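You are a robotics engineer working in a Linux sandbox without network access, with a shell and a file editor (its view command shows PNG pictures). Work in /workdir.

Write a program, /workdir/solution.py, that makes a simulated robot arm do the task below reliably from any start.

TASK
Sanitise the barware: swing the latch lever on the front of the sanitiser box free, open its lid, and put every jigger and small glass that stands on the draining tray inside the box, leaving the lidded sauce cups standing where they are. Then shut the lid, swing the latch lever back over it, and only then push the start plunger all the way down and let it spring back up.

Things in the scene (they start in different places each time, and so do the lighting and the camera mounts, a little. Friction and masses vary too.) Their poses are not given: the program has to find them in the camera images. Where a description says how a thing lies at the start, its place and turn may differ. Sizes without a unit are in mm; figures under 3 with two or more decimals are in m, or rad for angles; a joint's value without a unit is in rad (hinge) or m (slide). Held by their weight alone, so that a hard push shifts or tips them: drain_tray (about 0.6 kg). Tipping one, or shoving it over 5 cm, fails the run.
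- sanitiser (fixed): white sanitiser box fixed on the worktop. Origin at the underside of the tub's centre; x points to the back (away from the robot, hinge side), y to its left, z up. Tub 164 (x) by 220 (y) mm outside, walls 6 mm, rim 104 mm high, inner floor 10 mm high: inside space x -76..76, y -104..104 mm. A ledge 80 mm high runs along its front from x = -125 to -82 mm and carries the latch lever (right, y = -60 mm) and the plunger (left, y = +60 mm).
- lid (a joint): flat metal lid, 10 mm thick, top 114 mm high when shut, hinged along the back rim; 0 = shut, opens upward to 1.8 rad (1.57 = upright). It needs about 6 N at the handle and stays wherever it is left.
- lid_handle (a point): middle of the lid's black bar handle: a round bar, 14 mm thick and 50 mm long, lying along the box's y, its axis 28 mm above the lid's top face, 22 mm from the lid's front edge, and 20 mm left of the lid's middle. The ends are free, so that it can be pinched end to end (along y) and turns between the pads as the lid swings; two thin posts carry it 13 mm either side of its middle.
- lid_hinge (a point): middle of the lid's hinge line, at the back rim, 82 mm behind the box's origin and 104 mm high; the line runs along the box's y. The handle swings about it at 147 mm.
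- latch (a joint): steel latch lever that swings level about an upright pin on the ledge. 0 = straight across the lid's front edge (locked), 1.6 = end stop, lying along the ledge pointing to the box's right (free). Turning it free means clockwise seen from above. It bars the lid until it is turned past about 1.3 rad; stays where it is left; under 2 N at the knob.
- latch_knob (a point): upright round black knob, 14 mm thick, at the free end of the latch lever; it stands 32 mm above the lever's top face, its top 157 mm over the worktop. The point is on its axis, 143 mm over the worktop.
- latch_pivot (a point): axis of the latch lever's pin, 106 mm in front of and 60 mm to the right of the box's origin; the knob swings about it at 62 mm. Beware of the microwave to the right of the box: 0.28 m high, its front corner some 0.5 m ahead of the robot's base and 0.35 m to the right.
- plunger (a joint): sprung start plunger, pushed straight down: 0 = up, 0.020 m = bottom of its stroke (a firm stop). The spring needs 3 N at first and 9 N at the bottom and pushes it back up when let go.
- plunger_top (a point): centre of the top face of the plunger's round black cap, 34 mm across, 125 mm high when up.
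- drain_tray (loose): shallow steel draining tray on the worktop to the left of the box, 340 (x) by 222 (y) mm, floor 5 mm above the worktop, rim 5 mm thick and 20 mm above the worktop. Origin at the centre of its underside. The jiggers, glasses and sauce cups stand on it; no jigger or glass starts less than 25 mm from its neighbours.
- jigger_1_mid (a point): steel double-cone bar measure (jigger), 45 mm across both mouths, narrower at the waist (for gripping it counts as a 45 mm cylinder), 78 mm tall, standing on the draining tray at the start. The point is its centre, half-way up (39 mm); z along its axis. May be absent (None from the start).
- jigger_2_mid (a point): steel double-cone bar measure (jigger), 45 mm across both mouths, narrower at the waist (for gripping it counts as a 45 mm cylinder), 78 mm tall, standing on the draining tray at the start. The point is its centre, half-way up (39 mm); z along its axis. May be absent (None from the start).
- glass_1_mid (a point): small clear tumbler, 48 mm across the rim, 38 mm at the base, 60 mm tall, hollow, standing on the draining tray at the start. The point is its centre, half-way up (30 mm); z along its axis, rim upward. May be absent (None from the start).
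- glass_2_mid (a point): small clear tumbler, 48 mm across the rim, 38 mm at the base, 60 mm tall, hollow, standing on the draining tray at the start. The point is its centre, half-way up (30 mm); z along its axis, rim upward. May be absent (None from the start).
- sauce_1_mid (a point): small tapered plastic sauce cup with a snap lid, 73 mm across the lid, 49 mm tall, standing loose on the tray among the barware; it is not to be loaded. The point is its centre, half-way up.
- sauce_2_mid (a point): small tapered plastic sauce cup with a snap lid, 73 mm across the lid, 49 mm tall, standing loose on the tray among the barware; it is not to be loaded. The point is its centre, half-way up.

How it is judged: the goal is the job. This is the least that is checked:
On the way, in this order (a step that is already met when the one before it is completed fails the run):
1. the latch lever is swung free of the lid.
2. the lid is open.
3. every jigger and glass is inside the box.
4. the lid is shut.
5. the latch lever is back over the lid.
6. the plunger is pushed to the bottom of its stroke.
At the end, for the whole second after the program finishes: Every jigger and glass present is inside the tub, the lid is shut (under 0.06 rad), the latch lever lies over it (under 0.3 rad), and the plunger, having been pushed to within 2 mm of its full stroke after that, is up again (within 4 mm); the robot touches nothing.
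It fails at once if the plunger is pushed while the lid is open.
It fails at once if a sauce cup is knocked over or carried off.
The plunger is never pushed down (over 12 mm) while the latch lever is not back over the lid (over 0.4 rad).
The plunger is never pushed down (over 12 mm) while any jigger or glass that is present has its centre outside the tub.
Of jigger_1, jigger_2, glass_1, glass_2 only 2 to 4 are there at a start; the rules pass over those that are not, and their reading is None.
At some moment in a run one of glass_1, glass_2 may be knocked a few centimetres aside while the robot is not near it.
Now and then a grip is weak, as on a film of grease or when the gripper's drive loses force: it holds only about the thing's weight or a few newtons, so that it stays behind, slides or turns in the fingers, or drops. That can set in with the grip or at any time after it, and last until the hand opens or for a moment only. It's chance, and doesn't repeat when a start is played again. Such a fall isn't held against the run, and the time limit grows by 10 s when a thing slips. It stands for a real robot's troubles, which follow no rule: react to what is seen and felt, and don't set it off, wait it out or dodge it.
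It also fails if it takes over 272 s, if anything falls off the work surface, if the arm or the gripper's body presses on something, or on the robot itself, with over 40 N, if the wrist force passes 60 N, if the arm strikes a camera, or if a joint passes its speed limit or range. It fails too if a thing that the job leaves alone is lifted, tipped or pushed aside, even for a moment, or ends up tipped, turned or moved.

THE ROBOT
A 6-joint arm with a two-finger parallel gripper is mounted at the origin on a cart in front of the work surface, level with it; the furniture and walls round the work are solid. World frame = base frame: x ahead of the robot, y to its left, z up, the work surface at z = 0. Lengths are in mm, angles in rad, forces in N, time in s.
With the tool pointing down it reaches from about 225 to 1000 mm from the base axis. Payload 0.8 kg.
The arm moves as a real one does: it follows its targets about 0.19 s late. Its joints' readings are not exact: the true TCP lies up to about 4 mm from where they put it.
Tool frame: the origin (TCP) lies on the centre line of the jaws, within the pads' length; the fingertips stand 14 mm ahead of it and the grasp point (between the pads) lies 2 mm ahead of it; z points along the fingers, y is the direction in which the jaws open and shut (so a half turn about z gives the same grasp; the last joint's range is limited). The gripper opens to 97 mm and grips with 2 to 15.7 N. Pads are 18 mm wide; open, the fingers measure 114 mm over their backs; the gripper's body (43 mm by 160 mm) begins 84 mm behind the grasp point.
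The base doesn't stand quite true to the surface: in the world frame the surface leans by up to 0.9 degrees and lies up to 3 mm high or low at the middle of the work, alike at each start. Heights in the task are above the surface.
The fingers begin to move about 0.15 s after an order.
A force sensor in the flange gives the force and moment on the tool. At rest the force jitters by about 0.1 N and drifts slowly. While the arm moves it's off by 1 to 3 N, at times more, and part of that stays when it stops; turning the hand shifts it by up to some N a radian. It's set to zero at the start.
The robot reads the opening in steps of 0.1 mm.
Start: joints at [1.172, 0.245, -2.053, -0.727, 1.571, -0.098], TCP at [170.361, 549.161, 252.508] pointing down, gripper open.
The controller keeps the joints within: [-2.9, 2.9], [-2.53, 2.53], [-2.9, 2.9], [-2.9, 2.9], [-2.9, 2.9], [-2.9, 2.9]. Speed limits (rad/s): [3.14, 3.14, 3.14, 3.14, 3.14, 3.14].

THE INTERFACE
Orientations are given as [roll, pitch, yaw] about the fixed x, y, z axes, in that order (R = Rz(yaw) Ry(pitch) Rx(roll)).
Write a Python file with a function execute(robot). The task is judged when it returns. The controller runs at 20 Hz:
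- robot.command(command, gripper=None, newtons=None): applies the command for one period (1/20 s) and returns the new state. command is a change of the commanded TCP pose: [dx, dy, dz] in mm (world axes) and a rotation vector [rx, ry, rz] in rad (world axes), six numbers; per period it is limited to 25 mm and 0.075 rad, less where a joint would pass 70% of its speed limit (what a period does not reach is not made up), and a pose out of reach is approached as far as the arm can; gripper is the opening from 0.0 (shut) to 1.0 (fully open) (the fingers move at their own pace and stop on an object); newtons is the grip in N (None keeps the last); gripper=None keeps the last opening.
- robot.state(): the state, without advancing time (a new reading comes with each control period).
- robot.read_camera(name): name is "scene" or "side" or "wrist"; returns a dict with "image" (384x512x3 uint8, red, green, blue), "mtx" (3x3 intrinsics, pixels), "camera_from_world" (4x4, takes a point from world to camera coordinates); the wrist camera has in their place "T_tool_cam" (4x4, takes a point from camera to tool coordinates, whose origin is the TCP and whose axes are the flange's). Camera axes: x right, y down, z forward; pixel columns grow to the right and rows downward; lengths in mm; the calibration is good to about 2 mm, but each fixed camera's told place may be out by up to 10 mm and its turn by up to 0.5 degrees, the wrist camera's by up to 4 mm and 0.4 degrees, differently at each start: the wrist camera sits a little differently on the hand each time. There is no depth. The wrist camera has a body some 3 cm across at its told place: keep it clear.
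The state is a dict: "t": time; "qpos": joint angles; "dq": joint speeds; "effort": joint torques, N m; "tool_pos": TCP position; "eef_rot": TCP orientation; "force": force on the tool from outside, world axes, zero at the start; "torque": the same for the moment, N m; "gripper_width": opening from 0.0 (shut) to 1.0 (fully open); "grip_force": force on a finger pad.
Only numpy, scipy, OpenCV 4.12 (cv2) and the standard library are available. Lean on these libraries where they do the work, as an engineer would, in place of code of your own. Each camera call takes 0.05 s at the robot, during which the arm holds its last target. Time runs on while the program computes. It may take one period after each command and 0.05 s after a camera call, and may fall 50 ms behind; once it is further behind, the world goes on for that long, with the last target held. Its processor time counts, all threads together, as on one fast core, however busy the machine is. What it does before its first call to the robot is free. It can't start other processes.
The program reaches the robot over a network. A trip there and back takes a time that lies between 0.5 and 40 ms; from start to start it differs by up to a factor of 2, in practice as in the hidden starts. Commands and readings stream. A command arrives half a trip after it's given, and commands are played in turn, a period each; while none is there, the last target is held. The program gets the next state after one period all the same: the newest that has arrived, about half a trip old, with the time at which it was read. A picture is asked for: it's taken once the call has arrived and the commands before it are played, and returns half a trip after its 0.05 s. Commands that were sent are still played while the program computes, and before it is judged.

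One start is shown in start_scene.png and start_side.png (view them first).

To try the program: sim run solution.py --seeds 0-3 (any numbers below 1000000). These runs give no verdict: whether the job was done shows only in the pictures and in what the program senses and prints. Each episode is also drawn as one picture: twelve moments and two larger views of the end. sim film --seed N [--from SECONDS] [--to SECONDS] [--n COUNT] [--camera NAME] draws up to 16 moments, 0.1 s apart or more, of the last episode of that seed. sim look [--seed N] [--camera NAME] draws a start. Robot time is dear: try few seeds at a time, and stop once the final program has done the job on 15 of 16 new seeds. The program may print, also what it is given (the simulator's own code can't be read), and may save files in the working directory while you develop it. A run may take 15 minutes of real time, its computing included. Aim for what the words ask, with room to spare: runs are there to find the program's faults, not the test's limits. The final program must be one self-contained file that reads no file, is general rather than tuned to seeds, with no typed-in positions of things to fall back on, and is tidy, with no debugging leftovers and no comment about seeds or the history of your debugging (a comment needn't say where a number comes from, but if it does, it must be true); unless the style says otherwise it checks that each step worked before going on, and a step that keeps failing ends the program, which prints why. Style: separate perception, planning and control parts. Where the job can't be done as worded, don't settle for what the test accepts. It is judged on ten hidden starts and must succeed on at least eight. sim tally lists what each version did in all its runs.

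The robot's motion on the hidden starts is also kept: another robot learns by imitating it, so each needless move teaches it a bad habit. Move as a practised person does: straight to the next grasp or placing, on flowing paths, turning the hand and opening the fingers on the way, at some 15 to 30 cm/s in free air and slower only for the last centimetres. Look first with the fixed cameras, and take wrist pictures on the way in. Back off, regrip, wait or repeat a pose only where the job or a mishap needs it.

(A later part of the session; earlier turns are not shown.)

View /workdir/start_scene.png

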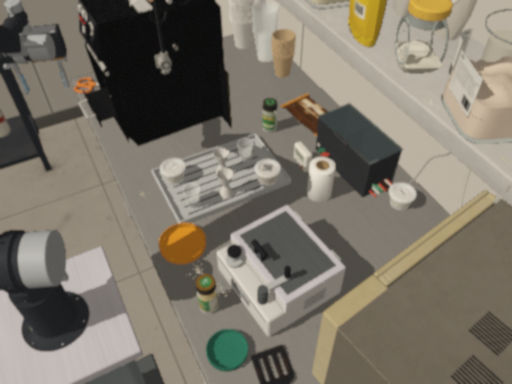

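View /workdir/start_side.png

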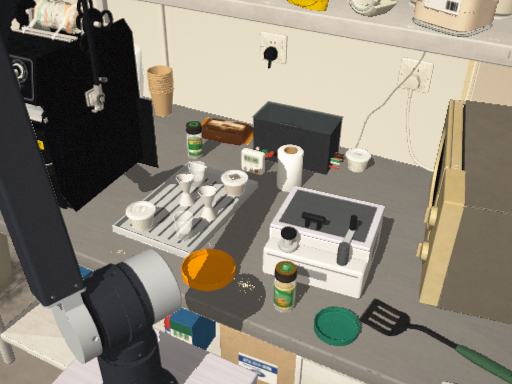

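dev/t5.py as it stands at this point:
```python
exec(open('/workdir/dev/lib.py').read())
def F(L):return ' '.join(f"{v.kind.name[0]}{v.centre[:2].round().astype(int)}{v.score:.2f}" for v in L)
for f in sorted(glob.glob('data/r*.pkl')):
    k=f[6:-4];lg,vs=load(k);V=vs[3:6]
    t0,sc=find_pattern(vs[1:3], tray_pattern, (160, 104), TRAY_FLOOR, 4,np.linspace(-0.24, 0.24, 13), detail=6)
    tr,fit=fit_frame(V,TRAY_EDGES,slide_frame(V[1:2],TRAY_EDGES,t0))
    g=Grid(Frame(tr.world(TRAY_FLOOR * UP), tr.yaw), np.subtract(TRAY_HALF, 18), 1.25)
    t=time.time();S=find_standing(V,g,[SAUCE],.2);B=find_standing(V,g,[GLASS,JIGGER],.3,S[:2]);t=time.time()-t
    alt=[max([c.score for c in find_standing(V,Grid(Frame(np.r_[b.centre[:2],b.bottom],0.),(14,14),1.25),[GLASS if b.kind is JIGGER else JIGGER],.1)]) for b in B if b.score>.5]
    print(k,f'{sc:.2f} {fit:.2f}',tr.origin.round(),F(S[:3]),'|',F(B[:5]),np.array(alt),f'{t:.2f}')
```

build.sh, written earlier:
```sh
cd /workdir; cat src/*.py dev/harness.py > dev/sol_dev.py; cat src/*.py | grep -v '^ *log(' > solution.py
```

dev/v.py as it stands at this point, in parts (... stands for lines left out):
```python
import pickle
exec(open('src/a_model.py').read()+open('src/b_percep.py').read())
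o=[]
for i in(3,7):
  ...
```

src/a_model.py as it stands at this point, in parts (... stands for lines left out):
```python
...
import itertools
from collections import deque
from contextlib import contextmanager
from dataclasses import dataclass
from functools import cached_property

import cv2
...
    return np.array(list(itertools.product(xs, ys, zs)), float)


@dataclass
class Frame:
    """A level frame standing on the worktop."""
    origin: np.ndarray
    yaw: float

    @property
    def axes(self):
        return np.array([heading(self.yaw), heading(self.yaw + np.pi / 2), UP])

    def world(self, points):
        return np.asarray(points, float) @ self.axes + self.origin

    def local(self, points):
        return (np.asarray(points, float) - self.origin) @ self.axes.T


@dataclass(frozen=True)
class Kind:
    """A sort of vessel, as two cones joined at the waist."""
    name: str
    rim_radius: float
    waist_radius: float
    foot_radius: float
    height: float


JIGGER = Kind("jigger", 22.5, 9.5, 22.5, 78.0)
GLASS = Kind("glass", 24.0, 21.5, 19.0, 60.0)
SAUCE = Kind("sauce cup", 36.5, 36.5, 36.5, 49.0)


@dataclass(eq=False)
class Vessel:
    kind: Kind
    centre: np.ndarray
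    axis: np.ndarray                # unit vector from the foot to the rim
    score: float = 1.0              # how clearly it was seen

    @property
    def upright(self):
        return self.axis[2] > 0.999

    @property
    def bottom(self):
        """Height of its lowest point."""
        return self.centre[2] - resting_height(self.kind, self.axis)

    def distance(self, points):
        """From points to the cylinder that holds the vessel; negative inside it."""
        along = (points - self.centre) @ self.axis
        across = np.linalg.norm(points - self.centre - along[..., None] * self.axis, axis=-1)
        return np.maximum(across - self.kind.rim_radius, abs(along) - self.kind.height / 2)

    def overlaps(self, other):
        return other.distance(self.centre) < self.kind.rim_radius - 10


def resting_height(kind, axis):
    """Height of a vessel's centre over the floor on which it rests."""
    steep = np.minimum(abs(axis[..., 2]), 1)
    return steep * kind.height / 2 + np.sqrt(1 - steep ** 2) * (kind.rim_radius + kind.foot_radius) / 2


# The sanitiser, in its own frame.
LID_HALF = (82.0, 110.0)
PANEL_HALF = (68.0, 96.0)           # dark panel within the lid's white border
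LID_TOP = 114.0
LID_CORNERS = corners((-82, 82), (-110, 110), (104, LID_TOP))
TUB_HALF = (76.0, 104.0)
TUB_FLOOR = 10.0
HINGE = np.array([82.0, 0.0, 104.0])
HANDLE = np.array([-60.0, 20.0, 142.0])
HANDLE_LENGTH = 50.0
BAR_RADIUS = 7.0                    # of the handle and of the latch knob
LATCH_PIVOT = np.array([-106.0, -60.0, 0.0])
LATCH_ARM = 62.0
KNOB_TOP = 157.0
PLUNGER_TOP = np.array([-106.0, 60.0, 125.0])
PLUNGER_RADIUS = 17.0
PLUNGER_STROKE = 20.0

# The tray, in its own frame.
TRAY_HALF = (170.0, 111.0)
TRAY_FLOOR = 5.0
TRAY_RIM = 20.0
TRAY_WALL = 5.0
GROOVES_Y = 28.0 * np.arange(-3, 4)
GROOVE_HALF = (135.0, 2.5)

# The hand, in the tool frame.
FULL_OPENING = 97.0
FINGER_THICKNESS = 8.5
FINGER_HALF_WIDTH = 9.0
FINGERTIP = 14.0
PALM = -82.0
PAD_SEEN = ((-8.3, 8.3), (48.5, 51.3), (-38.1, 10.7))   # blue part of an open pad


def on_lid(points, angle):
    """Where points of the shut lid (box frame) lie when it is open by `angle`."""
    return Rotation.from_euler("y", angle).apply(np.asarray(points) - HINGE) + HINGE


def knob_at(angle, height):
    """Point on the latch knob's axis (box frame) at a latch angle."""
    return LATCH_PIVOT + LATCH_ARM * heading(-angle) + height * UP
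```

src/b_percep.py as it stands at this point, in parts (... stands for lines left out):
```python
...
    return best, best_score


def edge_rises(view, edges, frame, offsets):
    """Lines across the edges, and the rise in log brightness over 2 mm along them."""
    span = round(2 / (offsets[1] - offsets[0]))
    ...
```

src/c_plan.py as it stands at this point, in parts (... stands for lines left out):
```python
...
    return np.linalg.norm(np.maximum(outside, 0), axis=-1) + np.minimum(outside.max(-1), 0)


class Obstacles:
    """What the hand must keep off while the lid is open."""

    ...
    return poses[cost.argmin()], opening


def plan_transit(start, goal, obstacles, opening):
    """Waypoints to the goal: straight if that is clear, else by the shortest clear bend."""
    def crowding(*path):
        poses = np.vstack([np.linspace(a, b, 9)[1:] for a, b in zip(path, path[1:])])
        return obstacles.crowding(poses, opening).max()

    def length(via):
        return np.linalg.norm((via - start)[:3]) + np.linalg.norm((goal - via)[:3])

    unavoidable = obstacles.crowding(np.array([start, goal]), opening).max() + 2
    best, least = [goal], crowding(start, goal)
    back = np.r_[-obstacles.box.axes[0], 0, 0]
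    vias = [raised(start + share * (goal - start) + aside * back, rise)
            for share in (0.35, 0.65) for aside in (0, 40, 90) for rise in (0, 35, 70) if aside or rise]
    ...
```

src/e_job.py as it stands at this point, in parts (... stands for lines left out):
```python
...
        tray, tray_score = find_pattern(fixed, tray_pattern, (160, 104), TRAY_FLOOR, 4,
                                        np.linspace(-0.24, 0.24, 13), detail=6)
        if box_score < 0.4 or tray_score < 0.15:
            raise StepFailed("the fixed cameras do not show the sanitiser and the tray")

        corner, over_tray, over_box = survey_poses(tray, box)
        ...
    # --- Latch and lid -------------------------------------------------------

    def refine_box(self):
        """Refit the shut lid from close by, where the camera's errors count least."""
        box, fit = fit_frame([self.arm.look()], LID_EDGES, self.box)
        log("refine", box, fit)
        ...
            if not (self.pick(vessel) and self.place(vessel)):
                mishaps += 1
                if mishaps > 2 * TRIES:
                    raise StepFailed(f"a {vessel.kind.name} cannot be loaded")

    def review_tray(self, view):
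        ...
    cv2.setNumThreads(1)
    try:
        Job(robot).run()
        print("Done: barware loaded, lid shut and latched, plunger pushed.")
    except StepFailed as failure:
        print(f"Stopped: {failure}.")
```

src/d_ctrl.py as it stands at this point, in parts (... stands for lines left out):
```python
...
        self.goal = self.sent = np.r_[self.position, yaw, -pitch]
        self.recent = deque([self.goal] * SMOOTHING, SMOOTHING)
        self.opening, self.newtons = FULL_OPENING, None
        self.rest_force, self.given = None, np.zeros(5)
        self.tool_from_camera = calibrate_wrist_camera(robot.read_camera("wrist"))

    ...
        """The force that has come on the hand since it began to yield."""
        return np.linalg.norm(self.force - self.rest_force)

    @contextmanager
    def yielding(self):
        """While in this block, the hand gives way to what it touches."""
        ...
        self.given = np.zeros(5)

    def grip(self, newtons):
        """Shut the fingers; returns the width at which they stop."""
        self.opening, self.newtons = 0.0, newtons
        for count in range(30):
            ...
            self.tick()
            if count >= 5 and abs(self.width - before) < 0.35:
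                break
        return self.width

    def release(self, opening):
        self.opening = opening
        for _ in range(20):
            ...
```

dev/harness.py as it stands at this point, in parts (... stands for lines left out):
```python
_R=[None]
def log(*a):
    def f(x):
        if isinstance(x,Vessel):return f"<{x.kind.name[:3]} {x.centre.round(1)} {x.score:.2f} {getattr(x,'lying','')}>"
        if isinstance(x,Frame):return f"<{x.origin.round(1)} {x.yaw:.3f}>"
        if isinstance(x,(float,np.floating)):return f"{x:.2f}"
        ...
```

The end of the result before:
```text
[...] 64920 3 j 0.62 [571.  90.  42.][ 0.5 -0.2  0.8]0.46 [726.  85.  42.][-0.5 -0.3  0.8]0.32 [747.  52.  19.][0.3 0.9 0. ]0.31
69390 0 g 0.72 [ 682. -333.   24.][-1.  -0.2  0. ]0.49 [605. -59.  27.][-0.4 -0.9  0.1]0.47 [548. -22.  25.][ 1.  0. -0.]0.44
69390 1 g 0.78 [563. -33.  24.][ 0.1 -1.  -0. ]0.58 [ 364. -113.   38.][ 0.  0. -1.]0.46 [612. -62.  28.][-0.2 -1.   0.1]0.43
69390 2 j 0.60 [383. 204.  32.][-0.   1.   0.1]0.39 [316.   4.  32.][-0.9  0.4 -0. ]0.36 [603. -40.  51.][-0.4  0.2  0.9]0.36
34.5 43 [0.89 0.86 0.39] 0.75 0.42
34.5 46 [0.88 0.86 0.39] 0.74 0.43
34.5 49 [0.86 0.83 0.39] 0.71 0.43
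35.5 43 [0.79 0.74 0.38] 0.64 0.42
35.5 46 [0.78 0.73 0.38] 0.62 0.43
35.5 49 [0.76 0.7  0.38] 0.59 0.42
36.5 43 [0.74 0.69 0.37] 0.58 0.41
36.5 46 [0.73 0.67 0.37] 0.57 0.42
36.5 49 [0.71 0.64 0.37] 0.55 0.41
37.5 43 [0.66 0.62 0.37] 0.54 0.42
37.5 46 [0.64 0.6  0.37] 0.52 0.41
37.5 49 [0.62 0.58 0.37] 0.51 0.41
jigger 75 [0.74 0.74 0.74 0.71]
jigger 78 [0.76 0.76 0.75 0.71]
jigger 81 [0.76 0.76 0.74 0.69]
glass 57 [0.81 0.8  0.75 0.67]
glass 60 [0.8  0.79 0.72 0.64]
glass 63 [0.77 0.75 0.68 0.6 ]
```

```bash
cd /workdir; python3 - <<'E'
s=open('src/a_model.py').read()
s=s.replace("    height: float\n\n\nJIGGER","    height: float\n    ring_radius: float              # of the bright line that its rim shows from above\n\n\nJIGGER")
s=s.replace("22.5, 78.0)","22.5, 78.0, 21.5)").replace("19.0, 60.0)","19.0, 60.0, 22.9)").replace("36.5, 49.0)","36.5, 49.0, 33.6)")
open('src/a_model.py','w').write(s)

s=open('src/b_percep.py').read()
s=s.replace("radius = (radius - 0.6) / grid.step","radius = radius / grid.step").replace("grid, kind.rim_radius, kind.height)","grid, kind.ring_radius, kind.height)")
s=s.replace('''    return Vessel(vessel.kind, pose[:3], pose[3:], scores.max())''','''    axis = np.sign(pose[5]) * UP if abs(pose[5]) > 0.97 else pose[3:]
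    return Vessel(vessel.kind, pose[:3], axis, scores.max())''')
s=s.replace('''def edge_rises(''','''def spot_box(views):
    return find_pattern(views, lid_pattern, LID_HALF, LID_TOP, 6, np.linspace(-0.56, 0.56, 15))


def spot_tray(views):
    return find_pattern(views, tray_pattern, (160, 104), TRAY_FLOOR, 4, np.linspace(-0.24, 0.24, 13), 6)


def edge_rises(''')
s=s.replace('''def distinct(''','''def find_on_tray(views, tray, kinds, least_score, known=()):
    floor = Frame(tray.world(TRAY_FLOOR * UP), tray.yaw)
    return find_standing(views, Grid(floor, np.subtract(TRAY_HALF, 18), 1.25), kinds, least_score, known)


def distinct(''')
open('src/b_percep.py','w').write(s)

s=open('src/c_plan.py').read()
i=s.index("class Obstacles");j=s.index("def plan_transit")
s=s[:i]+'''@dataclass
class World:
    """What is known of the scene."""
    box: Frame
    tray: Frame
    latch: float
    lid: float = 0.0
    vessels: list = field(default_factory=list)

    def in_tub(self, point):
        return np.all(abs(self.box.local(point)[:2]) < TUB_HALF)

    def on_tray(self, point):
        return np.all(abs(self.tray.local(point)[:2]) < TRAY_HALF)

    def floor_at(self, point):
        if self.in_tub(point):
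            return self.box.origin[2] + TUB_FLOOR
        if self.on_tray(point):
            return self.tray.origin[2] + TRAY_FLOOR
        return (self.box.origin[2] + self.tray.origin[2]) / 2

    def to_load(self):
        return [v for v in self.vessels if v.kind is not SAUCE and not self.in_tub(v.centre)]

    def others(self, vessel):
        return [v for v in self.vessels if v is not vessel]

    def clearance(self, points, taken):
        """From points to the nearest thing other than the vessel that is being taken."""
        shape, points = points.shape[:-1], points.reshape(-1, 3)
        box, tray = self.box.local(points), self.tray.local(points)
        tub = np.maximum(cuboid_distance(box, (-125, -110, -10), (82, 110, 104)),
                         (TUB_HALF - abs(box[:, :2])).min(1))
        controls = cuboid_distance(box, (-123, -130, 0), (-89, 77, 130))
        lid = cuboid_distance(on_lid(box, -self.lid), LID_CORNERS[0], LID_CORNERS[-1])
        past_rim = (abs(tray[:, :2]) - TRAY_HALF).max(1)
        rim = np.maximum(abs(past_rim + TRAY_WALL / 2) - TRAY_WALL / 2, tray[:, 2] - TRAY_RIM)
        vessels = [vessel.distance(points) for vessel in self.others(taken)]
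        return np.min([LEFT_LIMIT - points[:, 1], tub, controls, lid, rim, *vessels], 0).reshape(shape)

    def crowding(self, poses, opening, taken):
        """For each hand pose, by how many mm it falls short of a comfortable clearance."""
        turns = hand_rotation(poses).as_matrix().transpose(0, 2, 1)
        return sum(np.maximum(comfortable - self.clearance(points @ turns + poses[:, None, :3], taken).min(1), 0)
                   for points, comfortable in zip(hand_points(opening), (14, 20)))


@dataclass
class Grasp:
    pose: np.ndarray
    width: float                    # of the vessel between the pads

    @property
    def opening(self):
        return min(self.width + 20, FULL_OPENING)


def possible_grasps(vessel, world):
    """Round a standing vessel; across a fallen one, or from end to end."""
    kind, axis = vessel.kind, vessel.axis
    if abs(axis[2]) > 0.9:
        point = vessel.centre + axis * np.sign(axis[2]) * (GRIP_HEIGHT[kind] - kind.height / 2)
        return [Grasp(np.r_[point + 2 * heading(yaw), yaw, LEAN], 2 * kind.rim_radius)
                for yaw in world.box.yaw + np.linspace(-1.8, 1.8, 37)]
    grasps = []
    for quarter, lean, shift in itertools.product(range(-3, 4), (LEAN, 0.05), (0, -12, 12)):
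        point = vessel.centre + shift * axis
        point[2] = max(point[2] + 2, world.floor_at(point) + 23)
        pose = np.r_[point, np.arctan2(axis[1], axis[0]) + quarter * np.pi / 2, lean]
        if quarter % 2 == 0:
            grasps.append(Grasp(pose, 2 * kind.rim_radius))
        elif shift == 0 and abs(axis[2]) < 0.3:
            grasps.append(Grasp(pose, kind.height))
    return grasps


def plan_grasp(vessel, world, yaw_now, blocked_yaws):
    """The grasp that takes a vessel with room to spare and with little turning."""
    grasps = [grasp for grasp in possible_grasps(vessel, world)
              if abs(grasp.pose[3] - np.arctan2(grasp.pose[1], grasp.pose[0])) < WRIST_RANGE]
    poses = np.array([grasp.pose for grasp in grasps])
    openings = np.array([grasp.opening for grasp in grasps])
    crowding = np.zeros(len(grasps))
    for opening in set(openings):
        some = openings == opening
        crowding[some] = np.maximum(world.crowding(poses[some], opening, vessel),
                                    world.crowding(poses[some] + [0, 0, 50, 0, 0], opening, vessel))
    yaws = poses[:, 3]
    cost = (crowding + 0.1 * crowding ** 2 + 3 * abs(yaws - world.box.yaw) + 4 * abs(yaws - yaw_now)
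            + 0.6 * openings + 0.3 * np.linalg.norm(poses[:, :2] - vessel.centre[:2], axis=1)
            + 15 * (LEAN - poses[:, 4]) + 40 * sum(abs(yaws - yaw) < 0.4 for yaw in blocked_yaws))
    return grasps[cost.argmin()]


def plan_set_down(vessel, grasp, world, blocked):
    """The hand pose that sets a held vessel on a free part of the tub's floor, away
    from the `blocked` poses, and the vessel as it will then stand or lie."""
    kind, box = vessel.kind, world.box
    turn = Rotation.from_euler("z", box.yaw - grasp.pose[3])
    offset, axis = turn.apply([vessel.centre - grasp.pose[:3], vessel.axis])
    shell = np.vstack([offset + along * kind.height * axis + circle(axis, kind.rim_radius, 12)
                       for along in (-0.5, 0, 0.5)])
    places = corners(np.arange(-49, 36, 7), np.arange(-72, 73, 8), [TUB_FLOOR + grasp.pose[2] - vessel.bottom])
    poses = np.c_[box.world(places), np.tile([box.yaw, grasp.pose[4]], (len(places), 1))]
    cramped = np.maximum(9 - world.clearance(poses[:, None, :3] + shell, vessel).min(1), 0)
    off_slot = np.min([np.linalg.norm(places[:, :2] - slot, axis=1) + 12 * rank
                       for rank, slot in enumerate(SLOTS)], 0)
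    cost = 0.5 * cramped ** 2 + 0.02 * world.crowding(poses, grasp.opening - 4, vessel) ** 2 + 0.1 * off_slot
    for pose in blocked:
        cost += 50 * (np.linalg.norm(poses[:, :2] - pose[:2], axis=1) < 45)
    pose = poses[cost.argmin()]
    return pose, Vessel(kind, pose[:3] + offset, axis)


def search_poses(world, near):
    """Pairs of places from which to look down for a lost vessel: first where it was
    lost, then over the rest of the tray, the worktop and the tub."""
    between = (world.tray.origin + world.box.origin) / 2
    for spot in (near, between - [120, 0, 0], world.tray.origin, between + [120, 0, 0], world.box.origin):
        x, y = np.clip(spot[0] - 45, 340, 620), min(spot[1], LEFT_LIMIT - 170)
        yield [np.array([x, y + aside, SEARCH_HEIGHT, 0.0, LEAN]) for aside in (-45, 55)]


'''+s[j:]
s=s.replace("def plan_transit(start, goal, obstacles, opening):","def plan_transit(start, goal, world, opening, taken):").replace("obstacles.crowding(poses, opening).max()","world.crowding(poses, opening, taken).max()").replace("obstacles.crowding(np.array([start, goal]), opening)","world.crowding(np.array([start, goal]), opening, taken)").replace("-obstacles.box","-world.box")
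s=s.replace("SLOTS =","HOVER_HEIGHT = 160.0                            # of the empty hand, between tub and tray\nSEARCH_HEIGHT = 295.0                           # of the hand, clear of the open lid\nWRIST_RANGE = 2.5                               # of the hand's yaw from the arm's direction\nSLOTS =")
open('src/c_plan.py','w').write(s)
s=open('src/a_model.py').read().replace("import dataclass\n","import dataclass, field\n");open('src/a_model.py','w').write(s)
E
cat > src/e_job.py <<'E'
# =============================================================================
# The job
# =============================================================================

TRIES = 5
KNOB_OPENING = 38.0
HANDLE_OPENING = 72.0
BAR_SEEN = 0.35             # least score at which the knob or the handle counts as seen


class Job:
    def __init__(self, robot):
        self.arm = Arm(robot)
        self.start_views = self.arm.look_fixed()
        self.world = None
        self.tray_views = []
        self.leads = []             # where earlier searches reported a lost vessel

    def run(self):
        self.survey()
        self.swing_latch(LATCH_FREE)
        self.find_sauce_cups()
        self.swing_lid(LID_OPEN)
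        self.find_barware()
        while waiting := self.world.to_load():
            self.load(min(waiting, key=lambda v: np.linalg.norm(v.centre - self.world.box.origin)))
        self.swing_lid(0.0)
        self.swing_latch(LATCH_LOCKED)
        self.push_plunger()

    # --- Finding things ------------------------------------------------------

    def survey(self):
        """Spot box and tray with the fixed cameras, then look closer on the way to the latch."""
        arm = self.arm
        box, box_score = spot_box(self.start_views)
        tray, tray_score = spot_tray(self.start_views)
        if box_score < 0.4 or tray_score < 0.15:
            raise StepFailed("the fixed cameras do not show the sanitiser and the tray")
        corner, over_tray, over_box = survey_poses(tray, box)
        arm.move(corner, FAST)
        for pose in over_tray:
            arm.move(pose, FAST)
            self.tray_views.append(arm.look())
        tray = slide_frame(self.tray_views[1:2], TRAY_EDGES, tray)
        tray, tray_fit = fit_frame(self.tray_views, TRAY_EDGES, tray)
        arm.move(over_box, FAST)
        views = [arm.look()]
        box, box_fit = fit_frame(views, LID_EDGES, slide_frame(views, LID_EDGES, box))
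        latch, latch_score = measure_latch(views, box)
        log("tray", tray_score, tray, tray_fit, "box", box_score, box, box_fit, "latch", latch, latch_score)
        if tray_fit < 0.25 or box_fit < 0.35 or latch_score < BAR_SEEN:
            raise StepFailed("the wrist camera does not confirm the tray, the sanitiser and its latch")
        self.world = World(box, tray, latch)

    def find_sauce_cups(self):
        """They are found first, for the rings on their lids look like the rims of glasses."""
        self.world.vessels = find_on_tray(self.tray_views, self.world.tray, [SAUCE], 0.5)[:2]
        if len(self.world.vessels) < 2:
            raise StepFailed("the two sauce cups cannot be told from the barware")

    def find_barware(self):
        world = self.world
        world.vessels += find_on_tray(self.tray_views, world.tray, [JIGGER, GLASS], 0.5, world.vessels)[:4]
        self.review(self.tray_views[-1])
        log("stock", *world.vessels)
        if not world.to_load():
            raise StepFailed("no jigger or glass is seen on the tray")

    def review(self, view):
        """Bring the barware's places up to date from a wrist picture, following a glass
        that has been knocked aside.  Returns the vessels that it does not show."""
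        world = self.world
        unseen = [vessel for vessel in world.to_load() if not track(view, vessel, world.floor_at)]
        known = [v for v in world.vessels if not (v in unseen and v.kind is GLASS)]
        for new in find_on_tray([view], world.tray, [GLASS], 0.66, known):
            strays = [(np.linalg.norm(v.centre - new.centre), v) for v in unseen if v.kind is GLASS]
            moved, stray = min(strays, key=lambda pair: pair[0], default=(np.inf, None))
            log("new", new, moved)
            if moved > 110 and sum(v.kind is GLASS for v in world.vessels) < 2:
                if all(np.linalg.norm(v.centre - new.centre) > 110 for v in unseen):
                    world.vessels.append(new)
            elif stray:
                stray.centre, stray.axis = new.centre, new.axis
                unseen.remove(stray)
        return unseen

    def search(self, vessel, near):
        """Find a vessel that has dropped or is no longer where it was."""
        arm, world = self.arm, self.world
        arm.opening = FULL_OPENING
        arm.move(at_height(arm.goal, SEARCH_HEIGHT), FAST)
        best = None
        for pair in search_poses(world, near):
            views = []
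            for pose in pair:
                arm.move(pose, FAST)
                arm.arrive(10.0)
                views.append(arm.look())
                mute_fixtures(views[-1], world.box, world.lid, world.tray)
            changes = Changes(self.start_views, arm.look_fixed(), world.box, world.lid)
            found = find_fallen(views, vessel.kind, world.others(vessel), world.floor_at,
                                lambda point: world.on_tray(point) or changes.possible_at(point))
            for lead in found:
                lead.score -= 0.0006 * np.clip(np.linalg.norm((lead.centre - near)[:2]) - 120, 0, 200)
                lead.score -= 0.04 * sum(np.linalg.norm(lead.centre - old) < 12 for old in self.leads)
                if best is None or lead.score > best.score:
                    best = lead
            log("search", near, *found[:3])
            if best and best.score > 0.42:
                break
        if best is None or best.score < 0.3:
            raise StepFailed(f"a {vessel.kind.name} is lost and cannot be found")
        vessel.centre, vessel.axis = best.centre, best.axis
        self.leads.append(best.centre)

    def refine_box(self):
        """Refit the shut lid from close by, where the camera's errors count least."""
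        box, fit = fit_frame([self.arm.look()], LID_EDGES, self.world.box)
        if fit > 0.4 and np.linalg.norm(box.origin - self.world.box.origin) < 7:
            self.world.box = box

    # --- Latch and lid -------------------------------------------------------

    def drag(self, pose_at, angles, thickness, newtons, speed, press_home=False):
        """Grip a hinged part, draw it through the angles, if asked press it down on its
        seat, and let go.  Returns whether it followed to the end, and the hand's last angle."""
        arm = self.arm
        arc = np.array([pose_at(self.world.box, angle) for angle in angles])
        opening = arm.opening

        def trouble():
            return abs(arm.width - thickness) > 4 or arm.load > 36

        def seated():
            return arm.force[2] - arm.rest_force[2] > 14 and arm.position[2] < arc[-1, 2] + 6

        arm.move(arc[0], STEADY)
        arm.arrive(7.0)
        with arm.yielding():
            arm.grip(newtons)
            done = (not trouble() and arm.move(arc[:2], SLOW, trouble)
                    and arm.move(arc[2:-2], speed, trouble) and arm.move(arc[-2:], SLOW, trouble))
            if done and press_home:
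                arm.move(raised(arc[-1], -28), 22, lambda: seated() or trouble())
                done = seated()
            elif done:
                done = arm.arrive(4.0, trouble)
            log("drag", done, arm.width, arm.load, arm.position - arc[-1][:3])
            if press_home or not done:
                arm.halt()
            reached = angles[np.linalg.norm(arc[:, :3] - arm.position, axis=1).argmin()]
            arm.release(opening)
        return done, reached

    def read_angle(self, measure, otherwise):
        """A hinged part's angle from a wrist picture, and whether the part was seen."""
        angle, score = measure([self.arm.look()], self.world.box)
        log(measure.__name__, angle, score)
        return (angle, True) if score > BAR_SEEN else (otherwise, False)

    def swing_latch(self, target):
        arm, world = self.arm, self.world
        for attempt in range(TRIES):
            arm.opening = KNOB_OPENING
            arm.move(raised(latch_pose(world.box, world.latch), 45), FAST)
            if attempt:
                arm.arrive()
                world.latch, _ = self.read_angle(measure_latch, world.latch)
                arm.move(raised(latch_pose(world.box, world.latch), 45), FAST)
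            arm.move(raised(latch_pose(world.box, world.latch), 8), 120)
            if world.latch < 0.5:
                self.refine_box()
            done, reached = self.drag(latch_pose, np.linspace(world.latch, target, 20), 2 * BAR_RADIUS, 10.0, 110)
            world.latch, seen = self.read_angle(measure_latch, reached)
            arm.move(raised(arm.goal, 45), FAST)
            if (seen or done) and abs(world.latch - target) < 0.17:
                return
            if attempt and target == LATCH_LOCKED and 1.05 < world.latch < 1.35:
                self.swing_lid(0.0)         # the lever keeps meeting the lid's edge
        raise StepFailed(f"the latch stays at {world.latch:.2f} rad instead of {target:.2f}")

    def swing_lid(self, target):
        arm, world = self.arm, self.world
        shutting = target == 0
        for attempt in range(TRIES):
            arm.opening = HANDLE_OPENING
            above = raised(lid_pose(world.box, world.lid), 58)
            if world.lid > 1 and not attempt:
                arm.move(above - np.r_[90 * world.box.axes[0] + 10 * UP, 0, 0], FAST)   # over the lid's edge
            arm.move(above, FAST)
            if attempt:
                arm.arrive()
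                world.lid, _ = self.read_angle(measure_lid, world.lid)
                arm.move(raised(lid_pose(world.box, world.lid), 58), FAST)
            arm.move(raised(lid_pose(world.box, world.lid), 8), STEADY)
            if world.lid == 0:
                self.refine_box()
            done, reached = self.drag(lid_pose, np.linspace(world.lid, target, 30), HANDLE_LENGTH, 15.5, 140,
                                      press_home=shutting)
            world.lid, seen = self.read_angle(measure_lid, reached)
            arm.move(raised(arm.goal, 55), FAST)
            if (done and world.lid < 0.05) if shutting else ((seen or done) and world.lid > target - 0.14):
                return
        raise StepFailed(f"the lid stays at {world.lid:.2f} rad instead of {target:.2f}")

    # --- Loading -------------------------------------------------------------

    def load(self, vessel):
        blocked_yaws = []
        for _ in range(TRIES + 2):
            grasp = self.approach(vessel, blocked_yaws)
            if grasp is None:
                self.search(vessel, vessel.centre)
            elif self.pick(vessel, grasp, blocked_yaws) and not self.put_in_tub(vessel, grasp):
                self.search(vessel, self.arm.position)
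            if self.world.in_tub(vessel.centre):
                return
        raise StepFailed(f"a {vessel.kind.name} cannot be loaded")

    def approach(self, vessel, blocked_yaws):
        """Come down towards a vessel, looking on the way.  Returns the grasp for it, or
        None if it is not there."""
        arm, world = self.arm, self.world
        seen = False
        for height, speed in ((HOVER_HEIGHT, FAST), (120.0, STEADY), (120.0, STEADY)):
            grasp = plan_grasp(vessel, world, arm.goal[3], blocked_yaws)
            if not vessel.upright or not world.on_tray(vessel.centre):
                height = max(height, 145.0)         # it may lie close by the sanitiser
            arm.opening = grasp.opening
            arm.move(plan_transit(arm.goal, at_height(grasp.pose, height), world, grasp.opening, vessel), speed)
            expected = vessel.centre
            seen = vessel not in self.review(arm.look())
            if seen and height < HOVER_HEIGHT and np.linalg.norm(vessel.centre - expected) < 12:
                break
        log("approach", seen, vessel)
        return plan_grasp(vessel, world, arm.goal[3], blocked_yaws) if seen else None

    def dropped(self):
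        return self.arm.width < 14 or self.arm.width < self.arm.gripped_width - 14

    def pick(self, vessel, grasp, blocked_yaws):
        """Grip a vessel and lift it.  On failure the hand is left open above it."""
        arm = self.arm
        arm.opening = grasp.opening
        if abs(grasp.pose[3] - arm.goal[3]) > 0.25:
            arm.move(at_height(grasp.pose, arm.goal[2]), STEADY)
        arm.move(at_height(grasp.pose, arm.goal[2] - 20), STEADY)
        arm.arrive(7.0, axes=2)
        bumped = arm.feeler(7.0)
        if (arm.move(raised(grasp.pose, 15), STEADY if vessel.upright else SLOW, bumped)
                and arm.move(grasp.pose, 100 if vessel.upright else SLOW, bumped) and arm.arrive(8.0, bumped)):
            arm.grip(14.0)
            log("held", arm.width, grasp.pose)
            if (not self.dropped() and arm.width < grasp.width + 8
                    and arm.move(raised(grasp.pose, CARRY_HEIGHT - 8 - vessel.bottom), FAST, self.dropped)):
                return True
            log("LOST at lift")
            arm.release(grasp.opening)
        else:
            log("BUMPED", arm.position, grasp.pose)
            arm.halt()
            blocked_yaws.append(grasp.pose[3])
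        arm.move(at_height(arm.goal, HOVER_HEIGHT), STEADY)
        arm.arrive(15.0)
        return False

    def put_in_tub(self, vessel, grasp):
        """Carry the held vessel over and lower it until it touches.  False if it drops."""
        arm, world = self.arm, self.world
        blocked = []
        for _ in range(TRIES):
            down, placed = plan_set_down(vessel, grasp, world, blocked)
            above = raised(down, CARRY_HEIGHT - TUB_FLOOR)
            if not (arm.move(plan_transit(arm.goal, above, world, arm.width, vessel), FAST, self.dropped)
                    and arm.move(raised(down, 90), STEADY, self.dropped)):
                log("DROPPED")
                return False
            touching = arm.feeler(4.5)
            orderly = all(other.upright for other in world.vessels)
            if not (arm.move(raised(down, 18), 200 if orderly else SLOW, touching)
                    and arm.move(down, 45, touching) and arm.arrive(3.0, touching)):
                arm.halt()
            log("placed", world.box.local(down[:3]), arm.position - down[:3], arm.width)
            if self.dropped():
                return False
            if arm.position[2] < down[2] + 33:      # any higher, and it rests on another vessel
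                arm.release(min(grasp.width + 16, FULL_OPENING))
                arm.move(at_height(arm.goal, HOVER_HEIGHT), FAST)
                vessel.centre, vessel.axis = placed.centre, placed.axis
                return True
            blocked.append(down)
            arm.move(above, STEADY)
        raise StepFailed(f"there is no room for a {vessel.kind.name} in the tub")

    # --- Starting ------------------------------------------------------------

    def push_plunger(self):
        """Press until the firm stop is felt a full stroke below the first touch, then
        ride the spring back up."""
        arm, box = self.arm, self.world.box
        arm.opening = 0.0
        arm.move(plunger_pose(box, -48), FAST)
        for _ in range(TRIES):
            arm.move(plunger_pose(box, -12), STEADY)
            touching, bottomed = arm.feeler(2.0), arm.feeler(14.0)
            touched_at = []

            def feel():
                if touching():
                    touched_at.append(plunger_pose(box, 0)[2] - arm.position[2])
                return bottomed()

            if arm.move(plunger_pose(box, PLUNGER_STROKE - 7), 50, feel):
                arm.move(plunger_pose(box, PLUNGER_STROKE + 12), 9, feel)
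            stopped, depth = bottomed(), plunger_pose(box, 0)[2] - arm.position[2]
            log("plunger", stopped, depth, touched_at[:2])
            arm.halt()
            touched_at.clear()
            arm.move(plunger_pose(box, -6), SLOW, lambda: feel() and False)
            arm.move(plunger_pose(box, -45), STEADY, lambda: feel() and False)
            arm.arrive(4.0, lambda: feel() and False)
            log("plunger up", touched_at)
            if stopped and depth > PLUNGER_STROKE - 8:
                return
        raise StepFailed("the plunger does not go down to its stop")


def execute(robot):
    cv2.setNumThreads(1)
    try:
        Job(robot).run()
        print("Done: barware loaded, lid shut and latched, plunger pushed.")
    except StepFailed as failure:
        print(f"Stopped: {failure}.")
E
python3 - <<'E'
s=open('/workdir/src/d_ctrl.py').read()
s=s.replace('''    @contextmanager''','''    def feeler(self, newtons):
        """A test of whether the hand is pushed up by this much more than it is now."""
        rest = self.force[2]
        return lambda: self.force[2] - rest > newtons

    @contextmanager''').replace('''"""Shut the fingers; returns the width at which they stop."""''','''"""Shut the fingers until they stop."""''').replace("                break\n        return self.width\n","                break\n        self.gripped_width = self.width\n").replace("        self.rest_force, self.given","        self.gripped_width = 0.0\n        self.rest_force, self.given")
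open('/workdir/src/d_ctrl.py','w').write(s)
s=open('/workdir/dev/harness.py').read().replace("{getattr(x,'lying','')}","{'' if x.upright else x.axis.round(2)}")
open('/workdir/dev/harness.py','w').write(s)
E
cat > dev/fault.py <<'E'

_pick=Job.pick;_st={'n':None,'left':2,'open':0}
def _p(self,*a):
    ok=_pick(self,*a)
    rng=np.random.default_rng(int(self.arm.position[0]*100))
    if ok and _st['left']>0 and a[0] not in _st.setdefault('done',[]):
        _st['left']-=1;_st['done'].append(a[0]);_st['n']=int(rng.integers(0,20))
    return ok
Job.pick=_p
def FAULT(s,g,n):
    if _st['n'] is not None:
        _st['n']-=1
        if _st['n']<0:_st['n']=None;_st['open']=3;log('INJECT')
    if _st['open']>0:_st['open']-=1;return .7,n
    return g,n
E
echo 'cat dev/sol_dev.py dev/fault.py > dev/drops.py' >> dev/build.sh; sh dev/build.sh; python3 dev/t5.py; sim run dev/drops.py --seeds 10-13
```

```text
51088 0.42 0.72 [524. 227.  -0.] s[419 174]0.79 s[408 281]0.78 s[615 237]0.34 | j[596 231]0.69 g[503 243]0.68 g[469 210]0.36 j[535 190]0.30 g[464 258]0.30 [0.54 0.56] 0.10
62573 0.42 0.77 [522. 230.   2.] s[654 281]0.92 s[641 183]0.89 s[501 281]0.40 | g[422 167]0.77 j[419 242]0.76 g[511 285]0.76 j[538 202]0.73 [0.57 0.56 0.54 0.58] 0.09
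63371 0.42 0.77 [521. 230.   1.] s[543 263]0.89 s[615 188]0.87 s[399 174]0.40 | g[407 164]0.88 g[426 253]0.87 j[632 289]0.85 j[504 172]0.77 j[598 274]0.34 [0.59 0.56 0.65 0.55] 0.09
64920 0.44 0.75 [522. 231.   2.] s[655 288]0.84 s[425 277]0.77 s[557 286]0.38 | g[402 187]0.80 j[648 158]0.80 g[489 206]0.77 j[561 280]0.75 j[596 253]0.34 [0.51 0.7  0.53 0.52] 0.12
66106 0.61 0.71 [521. 231.   1.] s[391 276]0.86 s[512 295]0.76 s[618 170]0.41 | j[510 206]0.76 j[590 245]0.75 g[423 190]0.73 g[627 170]0.71 j[580 184]0.36 [0.52 0.59 0.51 0.53] 0.12
66179 0.56 0.71 [521. 232.   3.] s[391 285]0.93 s[642 286]0.90 s[636 176]0.36 | g[641 167]0.82 g[553 212]0.82 j[476 255]0.75 j[438 166]0.73 j[601 183]0.33 [0.6  0.56 0.59 0.45] 0.12
68258 0.40 0.69 [519. 232.   3.] s[624 192]0.71 s[512 186]0.71 s[397 290]0.41 | g[412 286]0.80 j[488 271]0.71 g[398 175]0.69 j[564 161]0.31 j[463 162]0.31 [0.75 0.54 0.49] 0.12
68862 0.49 0.74 [521. 231.   1.] s[415 197]0.84 s[609 178]0.78 s[585 264]0.36 | j[504 223]0.80 g[588 273]0.79 j[533 256]0.31 j[461 227]0.30 [0.53 0.52] 0.09
69390 0.57 0.75 [523. 229.   2.] s[513 292]0.89 s[656 271]0.88 s[407 168]0.43 | g[628 167]0.86 g[419 173]0.81 j[423 262]0.75 g[455 300]0.34 j[465 255]0.30 [0.61 0.45 0.52] 0.12
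75683 0.61 0.80 [521. 232.   3.] s[629 258]0.95 s[469 274]0.92 s[426 192]0.43 | g[420 186]0.84 j[629 164]0.83 j[546 232]0.77 g[402 303]0.34 g[401 146]0.31 [0.6  0.5  0.53] 0.12
seed 10: stopped at 76.61 s: the program stopped with an error, or used up its computing time (76.61 s, 2.48 s of it while the program computed)
  peaks (forces smoothed over 0.04 s; joint_speed as a share of its limit): {'wrist_N': 28.58, 'joint_speed': 0.46}
  printed:
    Traceback (most recent call last):
      File "/workdir/dev/drops.py", line 1375, in execute
        print('id',k);pickle.dump((r.log,[v.__dict__ for v in _V]),open(f'/workdir/data/r{k}.pkl','wb'))
                      ~~~~~~~~~~~^^^^^^^^^^^^^^^^^^^^^^^^^^^^^^^^^^^^^^^^^^^^^^^^^^^^^^^^^^^^^^^^^^^^^^^
    OSError: [Errno 27] File too large
    4.0 tray 0.61 <[521.5 231.8   2.7] -0.004> 0.80 box 0.83 <[ 571.2 -165.7   -5.9] -0.147> 0.86 latch 0.15 1.00
    7.1 drag True 13.80 8.91 [ 5.11 -1.27  0.47]
    7.5 measure_latch 1.48 0.90
    12.4 drag True 50.12 7.81 [-4.25  0.55  2.13]
    12.8 measure_lid 1.59 0.90
    13.1 stock <sau [629.1 257.6  32.2] 0.95 > <sau [469.2 274.5  32.2] 0.92 > <gla [420.1 187.   37.7] 0.92 > <jig [628.7 165.1  46.7] 0.88 > <jig [546.5 232.7  46.7] 0.79 >
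    15.0 approach True <jig [630.7 163.1  46.7] 0.78 >
    16.1 held 43.83 [632.69 162.75  67.7   -0.15   0.28]
    16.9 INJECT
    17.6 DROPPED
    20.1 search [613.47  -2.15 191.27] <jig [475.1  27.6  23.2] 0.38 [ 0.4   0.91 -0.15]> <jig [820.3   6.3  21.6] 0.30 [-0.55  0.84 -0.02]> <jig [409.6  65.2  21.7] 0.28 [-0.07  1.    0.04]>
    22.9 search [613.47  -2.15 191.27] <jig [459.4  39.9  22.1] 0.54 [0.41 0.9  0.12]> <jig [271.   89.2  23.6] 0.27 [0.34 0.94 0.02]> <jig [404.   86.9  20.3] 0.28 [-0.34  0.94 -0.04]>
    24.2 approach True <jig [454.7  38.6  22.8] 0.52 [0.41 0.91 0.11]>
    26.5 held 43.12 [454.75  38.56  24.81   1.15   0.05]
    30.1 placed [ -7.   -48.    38.82] [-0.33  0.68  2.61] 43.12
    32.8 approach True <gla [421.1 183.   37.7] 0.92 >
    34.1 held 46.16 [423.03 182.66  53.7   -0.15   0.28]
    34.7 INJECT
    35.3 DROPPED
    38.2 search [473.66  99.31 179.13] <gla [291.5 110.8  33.6] 0.43 [0.47 0.2  0.86]> <gla [285.5 177.   19.8] 0.37 [ 0.08 -0.99 -0.09]> <gla [665.2 -34.   32.4] 0.34 [-0.51  0.35  0.79]>
    39.6 approach True <gla [283.6 112.2  34.8] 0.48 [0.3  0.42 0.86]>
    43.2 held 0.51 [283.64 112.19  36.75   0.94   0.28]
    43.2 LOST at lift
    45.8 approach True <gla [284.3 114.1  34.3] 0.48 [0.29 0.41 0.86]>
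    49.5 held 0.51 [284.29 114.11  36.31   0.96   0.28]
    49.5 LOST at lift
    52.0 approach True <gla [283.1 112.3  33.5] 0.48 [0.29 0.43 0.85]>
    55.7 held 0.51 [283.06 112.3   35.46   0.98   0.28]
    55.7 LOST at lift
    58.2 approach True <gla [283.  112.6  33.4] 0.48 [0.31 0.44 0.85]>
    61.9 held 0.51 [283.02 112.62  35.39   0.96   0.28]
    61.9 LOST at lift
    64.5 approach True <gla [283.4 111.6  34.2] 0.50 [0.28 0.43 0.86]>
    68.2 held 0.51 [283.35 111.58  36.17   0.99   0.28]
    68.2 LOST at lift
    70.8 approach True <gla [283.2 112.3  33.5] 0.49 [0.31 0.45 0.84]>
    74.5 held 0.51 [283.22 112.28  35.51   0.97   0.28]
    74.5 LOST at lift
    Stopped: a glass cannot be loaded.
    id 75683
seed 11: stopped at 57.76 s: the program stopped with an error, or used up its computing time (57.76 s, 1.75 s of it while the program computed)
  peaks (forces smoothed over 0.04 s; joint_speed as a share of its limit): {'wrist_N': 29.69, 'joint_speed': 0.54}
  printed:
    Traceback (most recent call last):
      File "/workdir/dev/drops.py", line 1375, in execute
        print('id',k);pickle.dump((r.log,[v.__dict__ for v in _V]),open(f'/workdir/data/r{k}.pkl','wb'))
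                      ~~~~~~~~~~~^^^^^^^^^^^^^^^^^^^^^^^^^^^^^^^^^^^^^^^^^^^^^^^^^^^^^^^^^^^^^^^^^^^^^^^
    OSError: [Errno 27] File too large
    3.8 tray 0.42 <[523.8 227.2  -0. ] -0.013> 0.72 box 0.69 <[ 554.2 -117.    -7.3] -0.206> 0.68 latch 0.06 0.80
    7.0 drag True 13.80 6.76 [4.81 0.26 0.43]
    7.5 measure_latch 1.48 1.00
    12.4 drag True 50.12 7.33 [-4.53  1.21  1.8 ]
    12.8 measure_lid 1.59 0.86
    13.1 stock <sau [419.4 174.8  29.5] 0.79 > <sau [407.  281.2  29.5] 0.78 > <jig [594.4 233.3  44. ] 0.74 > <gla [501.8 242.5  35. ] 0.77 >
    15.1 approach True <jig [593.4 235.3  44. ] 0.76 >
    16.3 held 43.73 [595.35 234.92  64.96  -0.2    0.28]
    17.1 INJECT
    17.7 DROPPED
    20.6 search [584.75  68.59 190.37] <jig [423.9  42.   19.5] 0.51 [0.56 0.83 0.07]> <jig [678.4 280.   45.6] 0.28 [-0.21 -0.32  0.93]> <jig [752.9  49.2  31.6] 0.30 [ 0.94  0.1  -0.33]>
    21.8 approach True <jig [423.4  44.9  19.5] 0.60 [0.6  0.8  0.07]>
    24.2 held 79.24 [423.44  44.9   21.52  -0.64   0.28]
    27.6 placed [21.   -8.   37.23] [1.3  0.3  4.21] 78.63
    30.2 new <gla [488.2 275.2  35. ] 0.77 > 35.40
    30.5 approach True <gla [488.2 276.2  35. ] 0.89 >
    32.0 held 45.76 [490.15 275.79  50.96  -0.2    0.28]
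    33.1 INJECT
    33.7 DROPPED
    36.6 search [507.41  28.63 178.08] <gla [513.7  37.8  25.9] 0.71 [-0. -0. -1.]> <gla [377.  137.3  46.5] 0.46 [ 0.36 -0.43  0.83]> <gla [714.3  47.1  40.5] 0.43 [-0.36 -0.26  0.89]>
    38.3 approach True <gla [513.9  38.9  23.6] 0.78 [-0. -0. -1.]>
    40.4 held 40.79 [513.48  36.92  39.59  -1.8    0.28]
    44.2 placed [-35. -48.  56.] [-1.28  1.07  2.22] 40.79
    49.5 drag True 50.12 26.38 [-0.63  0.11 -0.82]
    50.0 measure_lid -0.01 1.00
    53.8 drag True 13.90 7.84 [-2.04 -3.75  1.31]
    54.2 measure_latch 0.06 0.92
    56.6 plunger True 16.32 [-3.7107859071910525, -1.212587894077103]
    57.8 plunger up [16.320387202434617, 16.362122976660444, 16.35094752894119, 16.368823456119543, 16.229717093319962, 15.602442103409757, 14.14867724629653, 11.904500270780858, 9.22884422813678, 6.43303541590339, 3.344559751927079, -0.1910301133735004]
    Done: barware loaded, lid shut and latched, plunger pushed.
    id 51088
seed 12: stopped at 52.63 s: the arm or the gripper's body pressed on something with over 40 N (arm wrist2 on rack_c0) (52.63 s, 5.08 s of it while the program computed)
  peaks (forces smoothed over 0.04 s; joint_speed as a share of its limit): {'wrist_N': 49.27, 'joint_speed': 0.43}
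  printed:
    Traceback (most recent call last):
      File "/workdir/dev/drops.py", line 1371, in execute
        try:_execute(r)
            ~~~~~~~~^^^
      File "/workdir/dev/drops.py", line 1342, in execute
        Job(robot).run()
        ~~~~~~~~~~~~~~^^
      File "/workdir/dev/drops.py", line 1036, in run
        self.load(min(waiting, key=lambda v: np.linalg.norm(v.centre - self.world.box.origin)))
        ~~~~~~~~~^^^^^^^^^^^^^^^^^^^^^^^^^^^^^^^^^^^^^^^^^^^^^^^^^^^^^^^^^^^^^^^^^^^^^^^^^^^^^^
      File "/workdir/dev/drops.py", line 1224, in load
        self.search(vessel, vessel.centre)
        ~~~~~~~~~~~^^^^^^^^^^^^^^^^^^^^^^^
      File "/workdir/dev/drops.py", line 1107, in search
        arm.move(pose, FAST)
        ~~~~~~~~^^^^^^^^^^^^
      File "/workdir/dev/drops.py", line 947, in move
        self.tick()
        ~~~~~~~~~^^
      File "/workdir/dev/drops.py", line 935, in tick
        self.state = self.robot.command(np.r_[(target - self.sent)[:3], turn.as_rotvec()],
                     ~~~~~~~~~~~~~~~~~~^^^^^^^^^^^^^^^^^^^^^^^^^^^^^^^^^^^^^^^^^^^^^^^^^^^
      File "/workdir/dev/drops.py", line 1362, in command
        st=s.r.command(c,g,n);s.log.append((c,g,st));return st
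    Over: ended
    
    During handling of the above exception, another exception occurred:
    
    Traceback (most recent call last):
      File "/workdir/dev/drops.py", line 1375, in execute
        print('id',k);pickle.dump((r.log,[v.__dict__ for v in _V]),open(f'/workdir/data/r{k}.pkl','wb'))
                      ~~~~~~~~~~~^^^^^^^^^^^^^^^^^^^^^^^^^^^^^^^^^^^^^^^^^^^^^^^^^^^^^^^^^^^^^^^^^^^^^^^
    OSError: [Errno 27] File too large
    3.8 tray 0.44 <[522.  231.1   2. ] -0.007> 0.75 box 0.75 <[530.1 -87.   -5.6] -0.139> 0.86 latch 0.12 1.00
    6.8 drag True 13.80 9.29 [ 4.83 -1.08  0.43]
    7.2 measure_latch 1.48 0.79
    12.2 drag True 50.12 7.31 [-4.61  0.93  1.98]
    12.6 measure_lid 1.59 0.86
    12.9 stock <sau [654.9 287.6  31.5] 0.84 > <sau [424.8 276.8  31.5] 0.77 > <gla [401.7 186.9  37. ] 0.80 > <jig [647.7 156.7  46. ] 0.82 > <gla [490.3 205.3  37. ] 0.84 > <jig [562.1 279.5  46. ] 0.78 >
    14.7 approach True <jig [647.7 157.7  46. ] 0.77 >
    15.9 held 44.14 [649.71 157.37  67.    -0.14   0.28]
    17.0 INJECT
    17.7 DROPPED
    20.2 search [565.06 -81.47 202.35] <jig [559.2 -87.2  30.3] 0.58 [0.16 0.99 0.02]> <jig [735.4 -27.3  40.2] 0.34 [-0.45 -0.24  0.86]> <jig [ 484.1 -141.8   53.6] 0.32 [0.49 0.17 0.85]>
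    21.3 new <gla [560.6 214.5  37. ] 0.81 > 70.92
    22.2 approach True <gla [560.6 214.5  37. ] 0.74 >
    23.7 held 45.86 [561.65 212.81  53.    -1.04   0.28]
    24.3 INJECT
    24.9 DROPPED
    27.9 search [544.59  96.76 178.4 ] <gla [627.5 238.2  31.2] 0.38 [-0.99 -0.01  0.14]> <gla [726.2  75.9  31.8] 0.37 [-0.49 -0.06  0.87]> <gla [ 556.9 -187.9   43.7] 0.24 [-0.58  0.31  0.75]>
    30.8 search [544.59  96.76 178.4 ] <gla [284.2 144.7  24.3] 0.36 [-0.05 -0.96 -0.26]> <gla [520.8 -65.5  43.1] 0.38 [-0.42  0.38  0.82]> <gla [241.9 111.6  39.8] 0.29 [ 0.17 -0.45  0.88]>
    33.3 search [544.59  96.76 178.4 ] <gla [542.2  22.1  20.1] 0.43 [ 0.98 -0.21 -0.06]> <gla [348.7 197.5  31.4] 0.33 [0.27 0.25 0.93]> <gla [701.1  82.8  37.1] 0.36 >
    35.0 approach False <gla [536.2  20.6  19.7] 0.35 [ 0.98 -0.17 -0.07]>
    38.0 search [536.17  20.61  19.71] <gla [724.2  37.9  39.4] 0.49 [-0.56  0.18  0.81]> <gla [627.9 235.3  26.9] 0.31 [-1.    0.06  0.05]> <gla [423.6  78.   22.2] 0.35 [-0.09  0.99  0.12]>
    39.7 approach False <gla [724.2  37.9  39.4] 0.35 [-0.56  0.18  0.81]>
    43.0 search [724.16  37.89  39.39] <gla [791.5 109.3  42.1] 0.48 [-0.37 -0.58  0.73]> <gla [ 638.  -148.9   26.8] 0.32 [ 0.11  0.97 -0.2 ]> <gla [534.5 182.6  28.6] 0.24 [-1.   -0.    0.01]>
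    44.2 approach True <gla [806.5 123.   42. ] 0.38 [-0.24 -0.64  0.73]>
    44.6 BUMPED [808.56 120.45 148.29] [806.54 122.96  44.04   1.21   0.28]
    47.7 approach True <gla [812.4 130.6  41.7] 0.43 [-0.13 -0.5   0.86]>
    48.0 BUMPED [810.24 127.87 149.9 ] [812.43 130.57  43.74  -1.83   0.28]
    48.6 approach True <gla [811.7 127.5  40.9] 0.45 [-0.14 -0.58  0.8 ]>
    48.9 BUMPED [814.37 127.86 149.81] [811.69 127.5   42.9   -1.81   0.28]
    52.0 approach False <gla [811.7 127.5  40.9] 0.45 [-0.14 -0.58  0.8 ]>
    id 64920
seed 13: stopped at 50.90 s: the program stopped with an error, or used up its computing time (50.9 s, 2.16 s of it while the program computed)
  peaks (forces smoothed over 0.04 s; joint_speed as a share of its limit): {'wrist_N': 30.45, 'joint_speed': 0.34}
  printed:
    Traceback (most recent call last):
      File "/workdir/dev/drops.py", line 1375, in execute
        print('id',k);pickle.dump((r.log,[v.__dict__ for v in _V]),open(f'/workdir/data/r{k}.pkl','wb'))
                      ~~~~~~~~~~~^^^^^^^^^^^^^^^^^^^^^^^^^^^^^^^^^^^^^^^^^^^^^^^^^^^^^^^^^^^^^^^^^^^^^^^
    OSError: [Errno 27] File too large
    3.7 tray 0.57 <[523.5 229.4   2.1] -0.009> 0.75 box 0.78 <[560.4 -49.5  -4.3] -0.107> 0.84 latch 0.03 0.91
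    6.7 drag True 13.80 9.03 [5.43 0.12 0.4 ]
    7.1 measure_latch 1.50 0.69
    12.1 drag True 50.12 6.57 [-4.37  1.    1.36]
    12.5 measure_lid 1.59 0.91
    12.8 stock <sau [512.8 292.   31.6] 0.89 > <sau [656.4 270.7  31.6] 0.88 > <gla [628.9 166.2  37.1] 0.87 > <gla [420.2 171.9  37.1] 0.92 > <jig [422.5 261.6  46.1] 0.57 >
    14.4 approach True <gla [628.9 168.2  37.1] 0.90 >
    15.6 held 45.96 [630.93 168.03  53.12  -0.11   0.28]
    16.5 INJECT
    17.1 DROPPED
    20.6 search [598.84  -4.81 179.6 ] <gla [516.4 -56.9  28.1] 0.50 [-0.02 -1.    0.02]> <gla [561.7  30.   28. ] 0.39 [ 0.05  1.   -0.02]> <gla [805.1  -1.5  20.5] 0.33 [-0.05 -1.    0.01]>
    21.8 approach True <gla [420.2 171.9  37.1] 0.89 >
    23.1 held 46.16 [422.24 171.84  53.12  -0.01   0.28]
    24.4 INJECT
    26.8 placed [ 21. -48.  56.] [-2.07  1.05  0.8 ] 0.51
    30.2 search [574.48 -98.33  53.1 ] <gla [589.5 -51.   25.6] 0.49 [ 0.65 -0.76  0.06]> <gla [370.3 -65.   32. ] 0.38 [0.52 0.1  0.85]> <gla [604.3 188.   28. ] 0.33 [0.11 0.99 0.07]>
    31.9 approach True <jig [423.5 262.6  46.1] 0.68 >
    33.1 held 43.73 [425.53 262.57  67.12  -0.01   0.28]
    37.1 placed [ 14. -56.  70.] [-0.84  0.73  2.48] 43.63
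    42.3 drag True 50.12 25.94 [-0.71 -0.09 -1.12]
    42.8 measure_lid -0.02 0.98
    46.9 drag True 13.90 9.72 [-2.14 -4.39  1.21]
    47.3 measure_latch 0.09 0.85
    49.8 plunger True 17.19 [-1.1693591711430429, 1.2845883476767312]
    50.9 plunger up [17.197199058074673, 17.229076556139674, 17.22927458229958, 17.259705743325142, 17.089512849908658, 16.41816330772346, 14.873515416524441, 12.580300639769021, 9.802668285860094, 6.9351095493671835, 3.7901756167026406, 0.14326573777984208]
    Done: barware loaded, lid shut and latched, plunger pushed.
    id 69390
seed 10 drawn, picture: /workdir/pics/film_29_10.png
seed 11 drawn, picture: /workdir/pics/film_29_11.png
seed 12 drawn, picture: /workdir/pics/film_29_12.png
seed 13 drawn, picture: /workdir/pics/film_29_13.png
4 run
```

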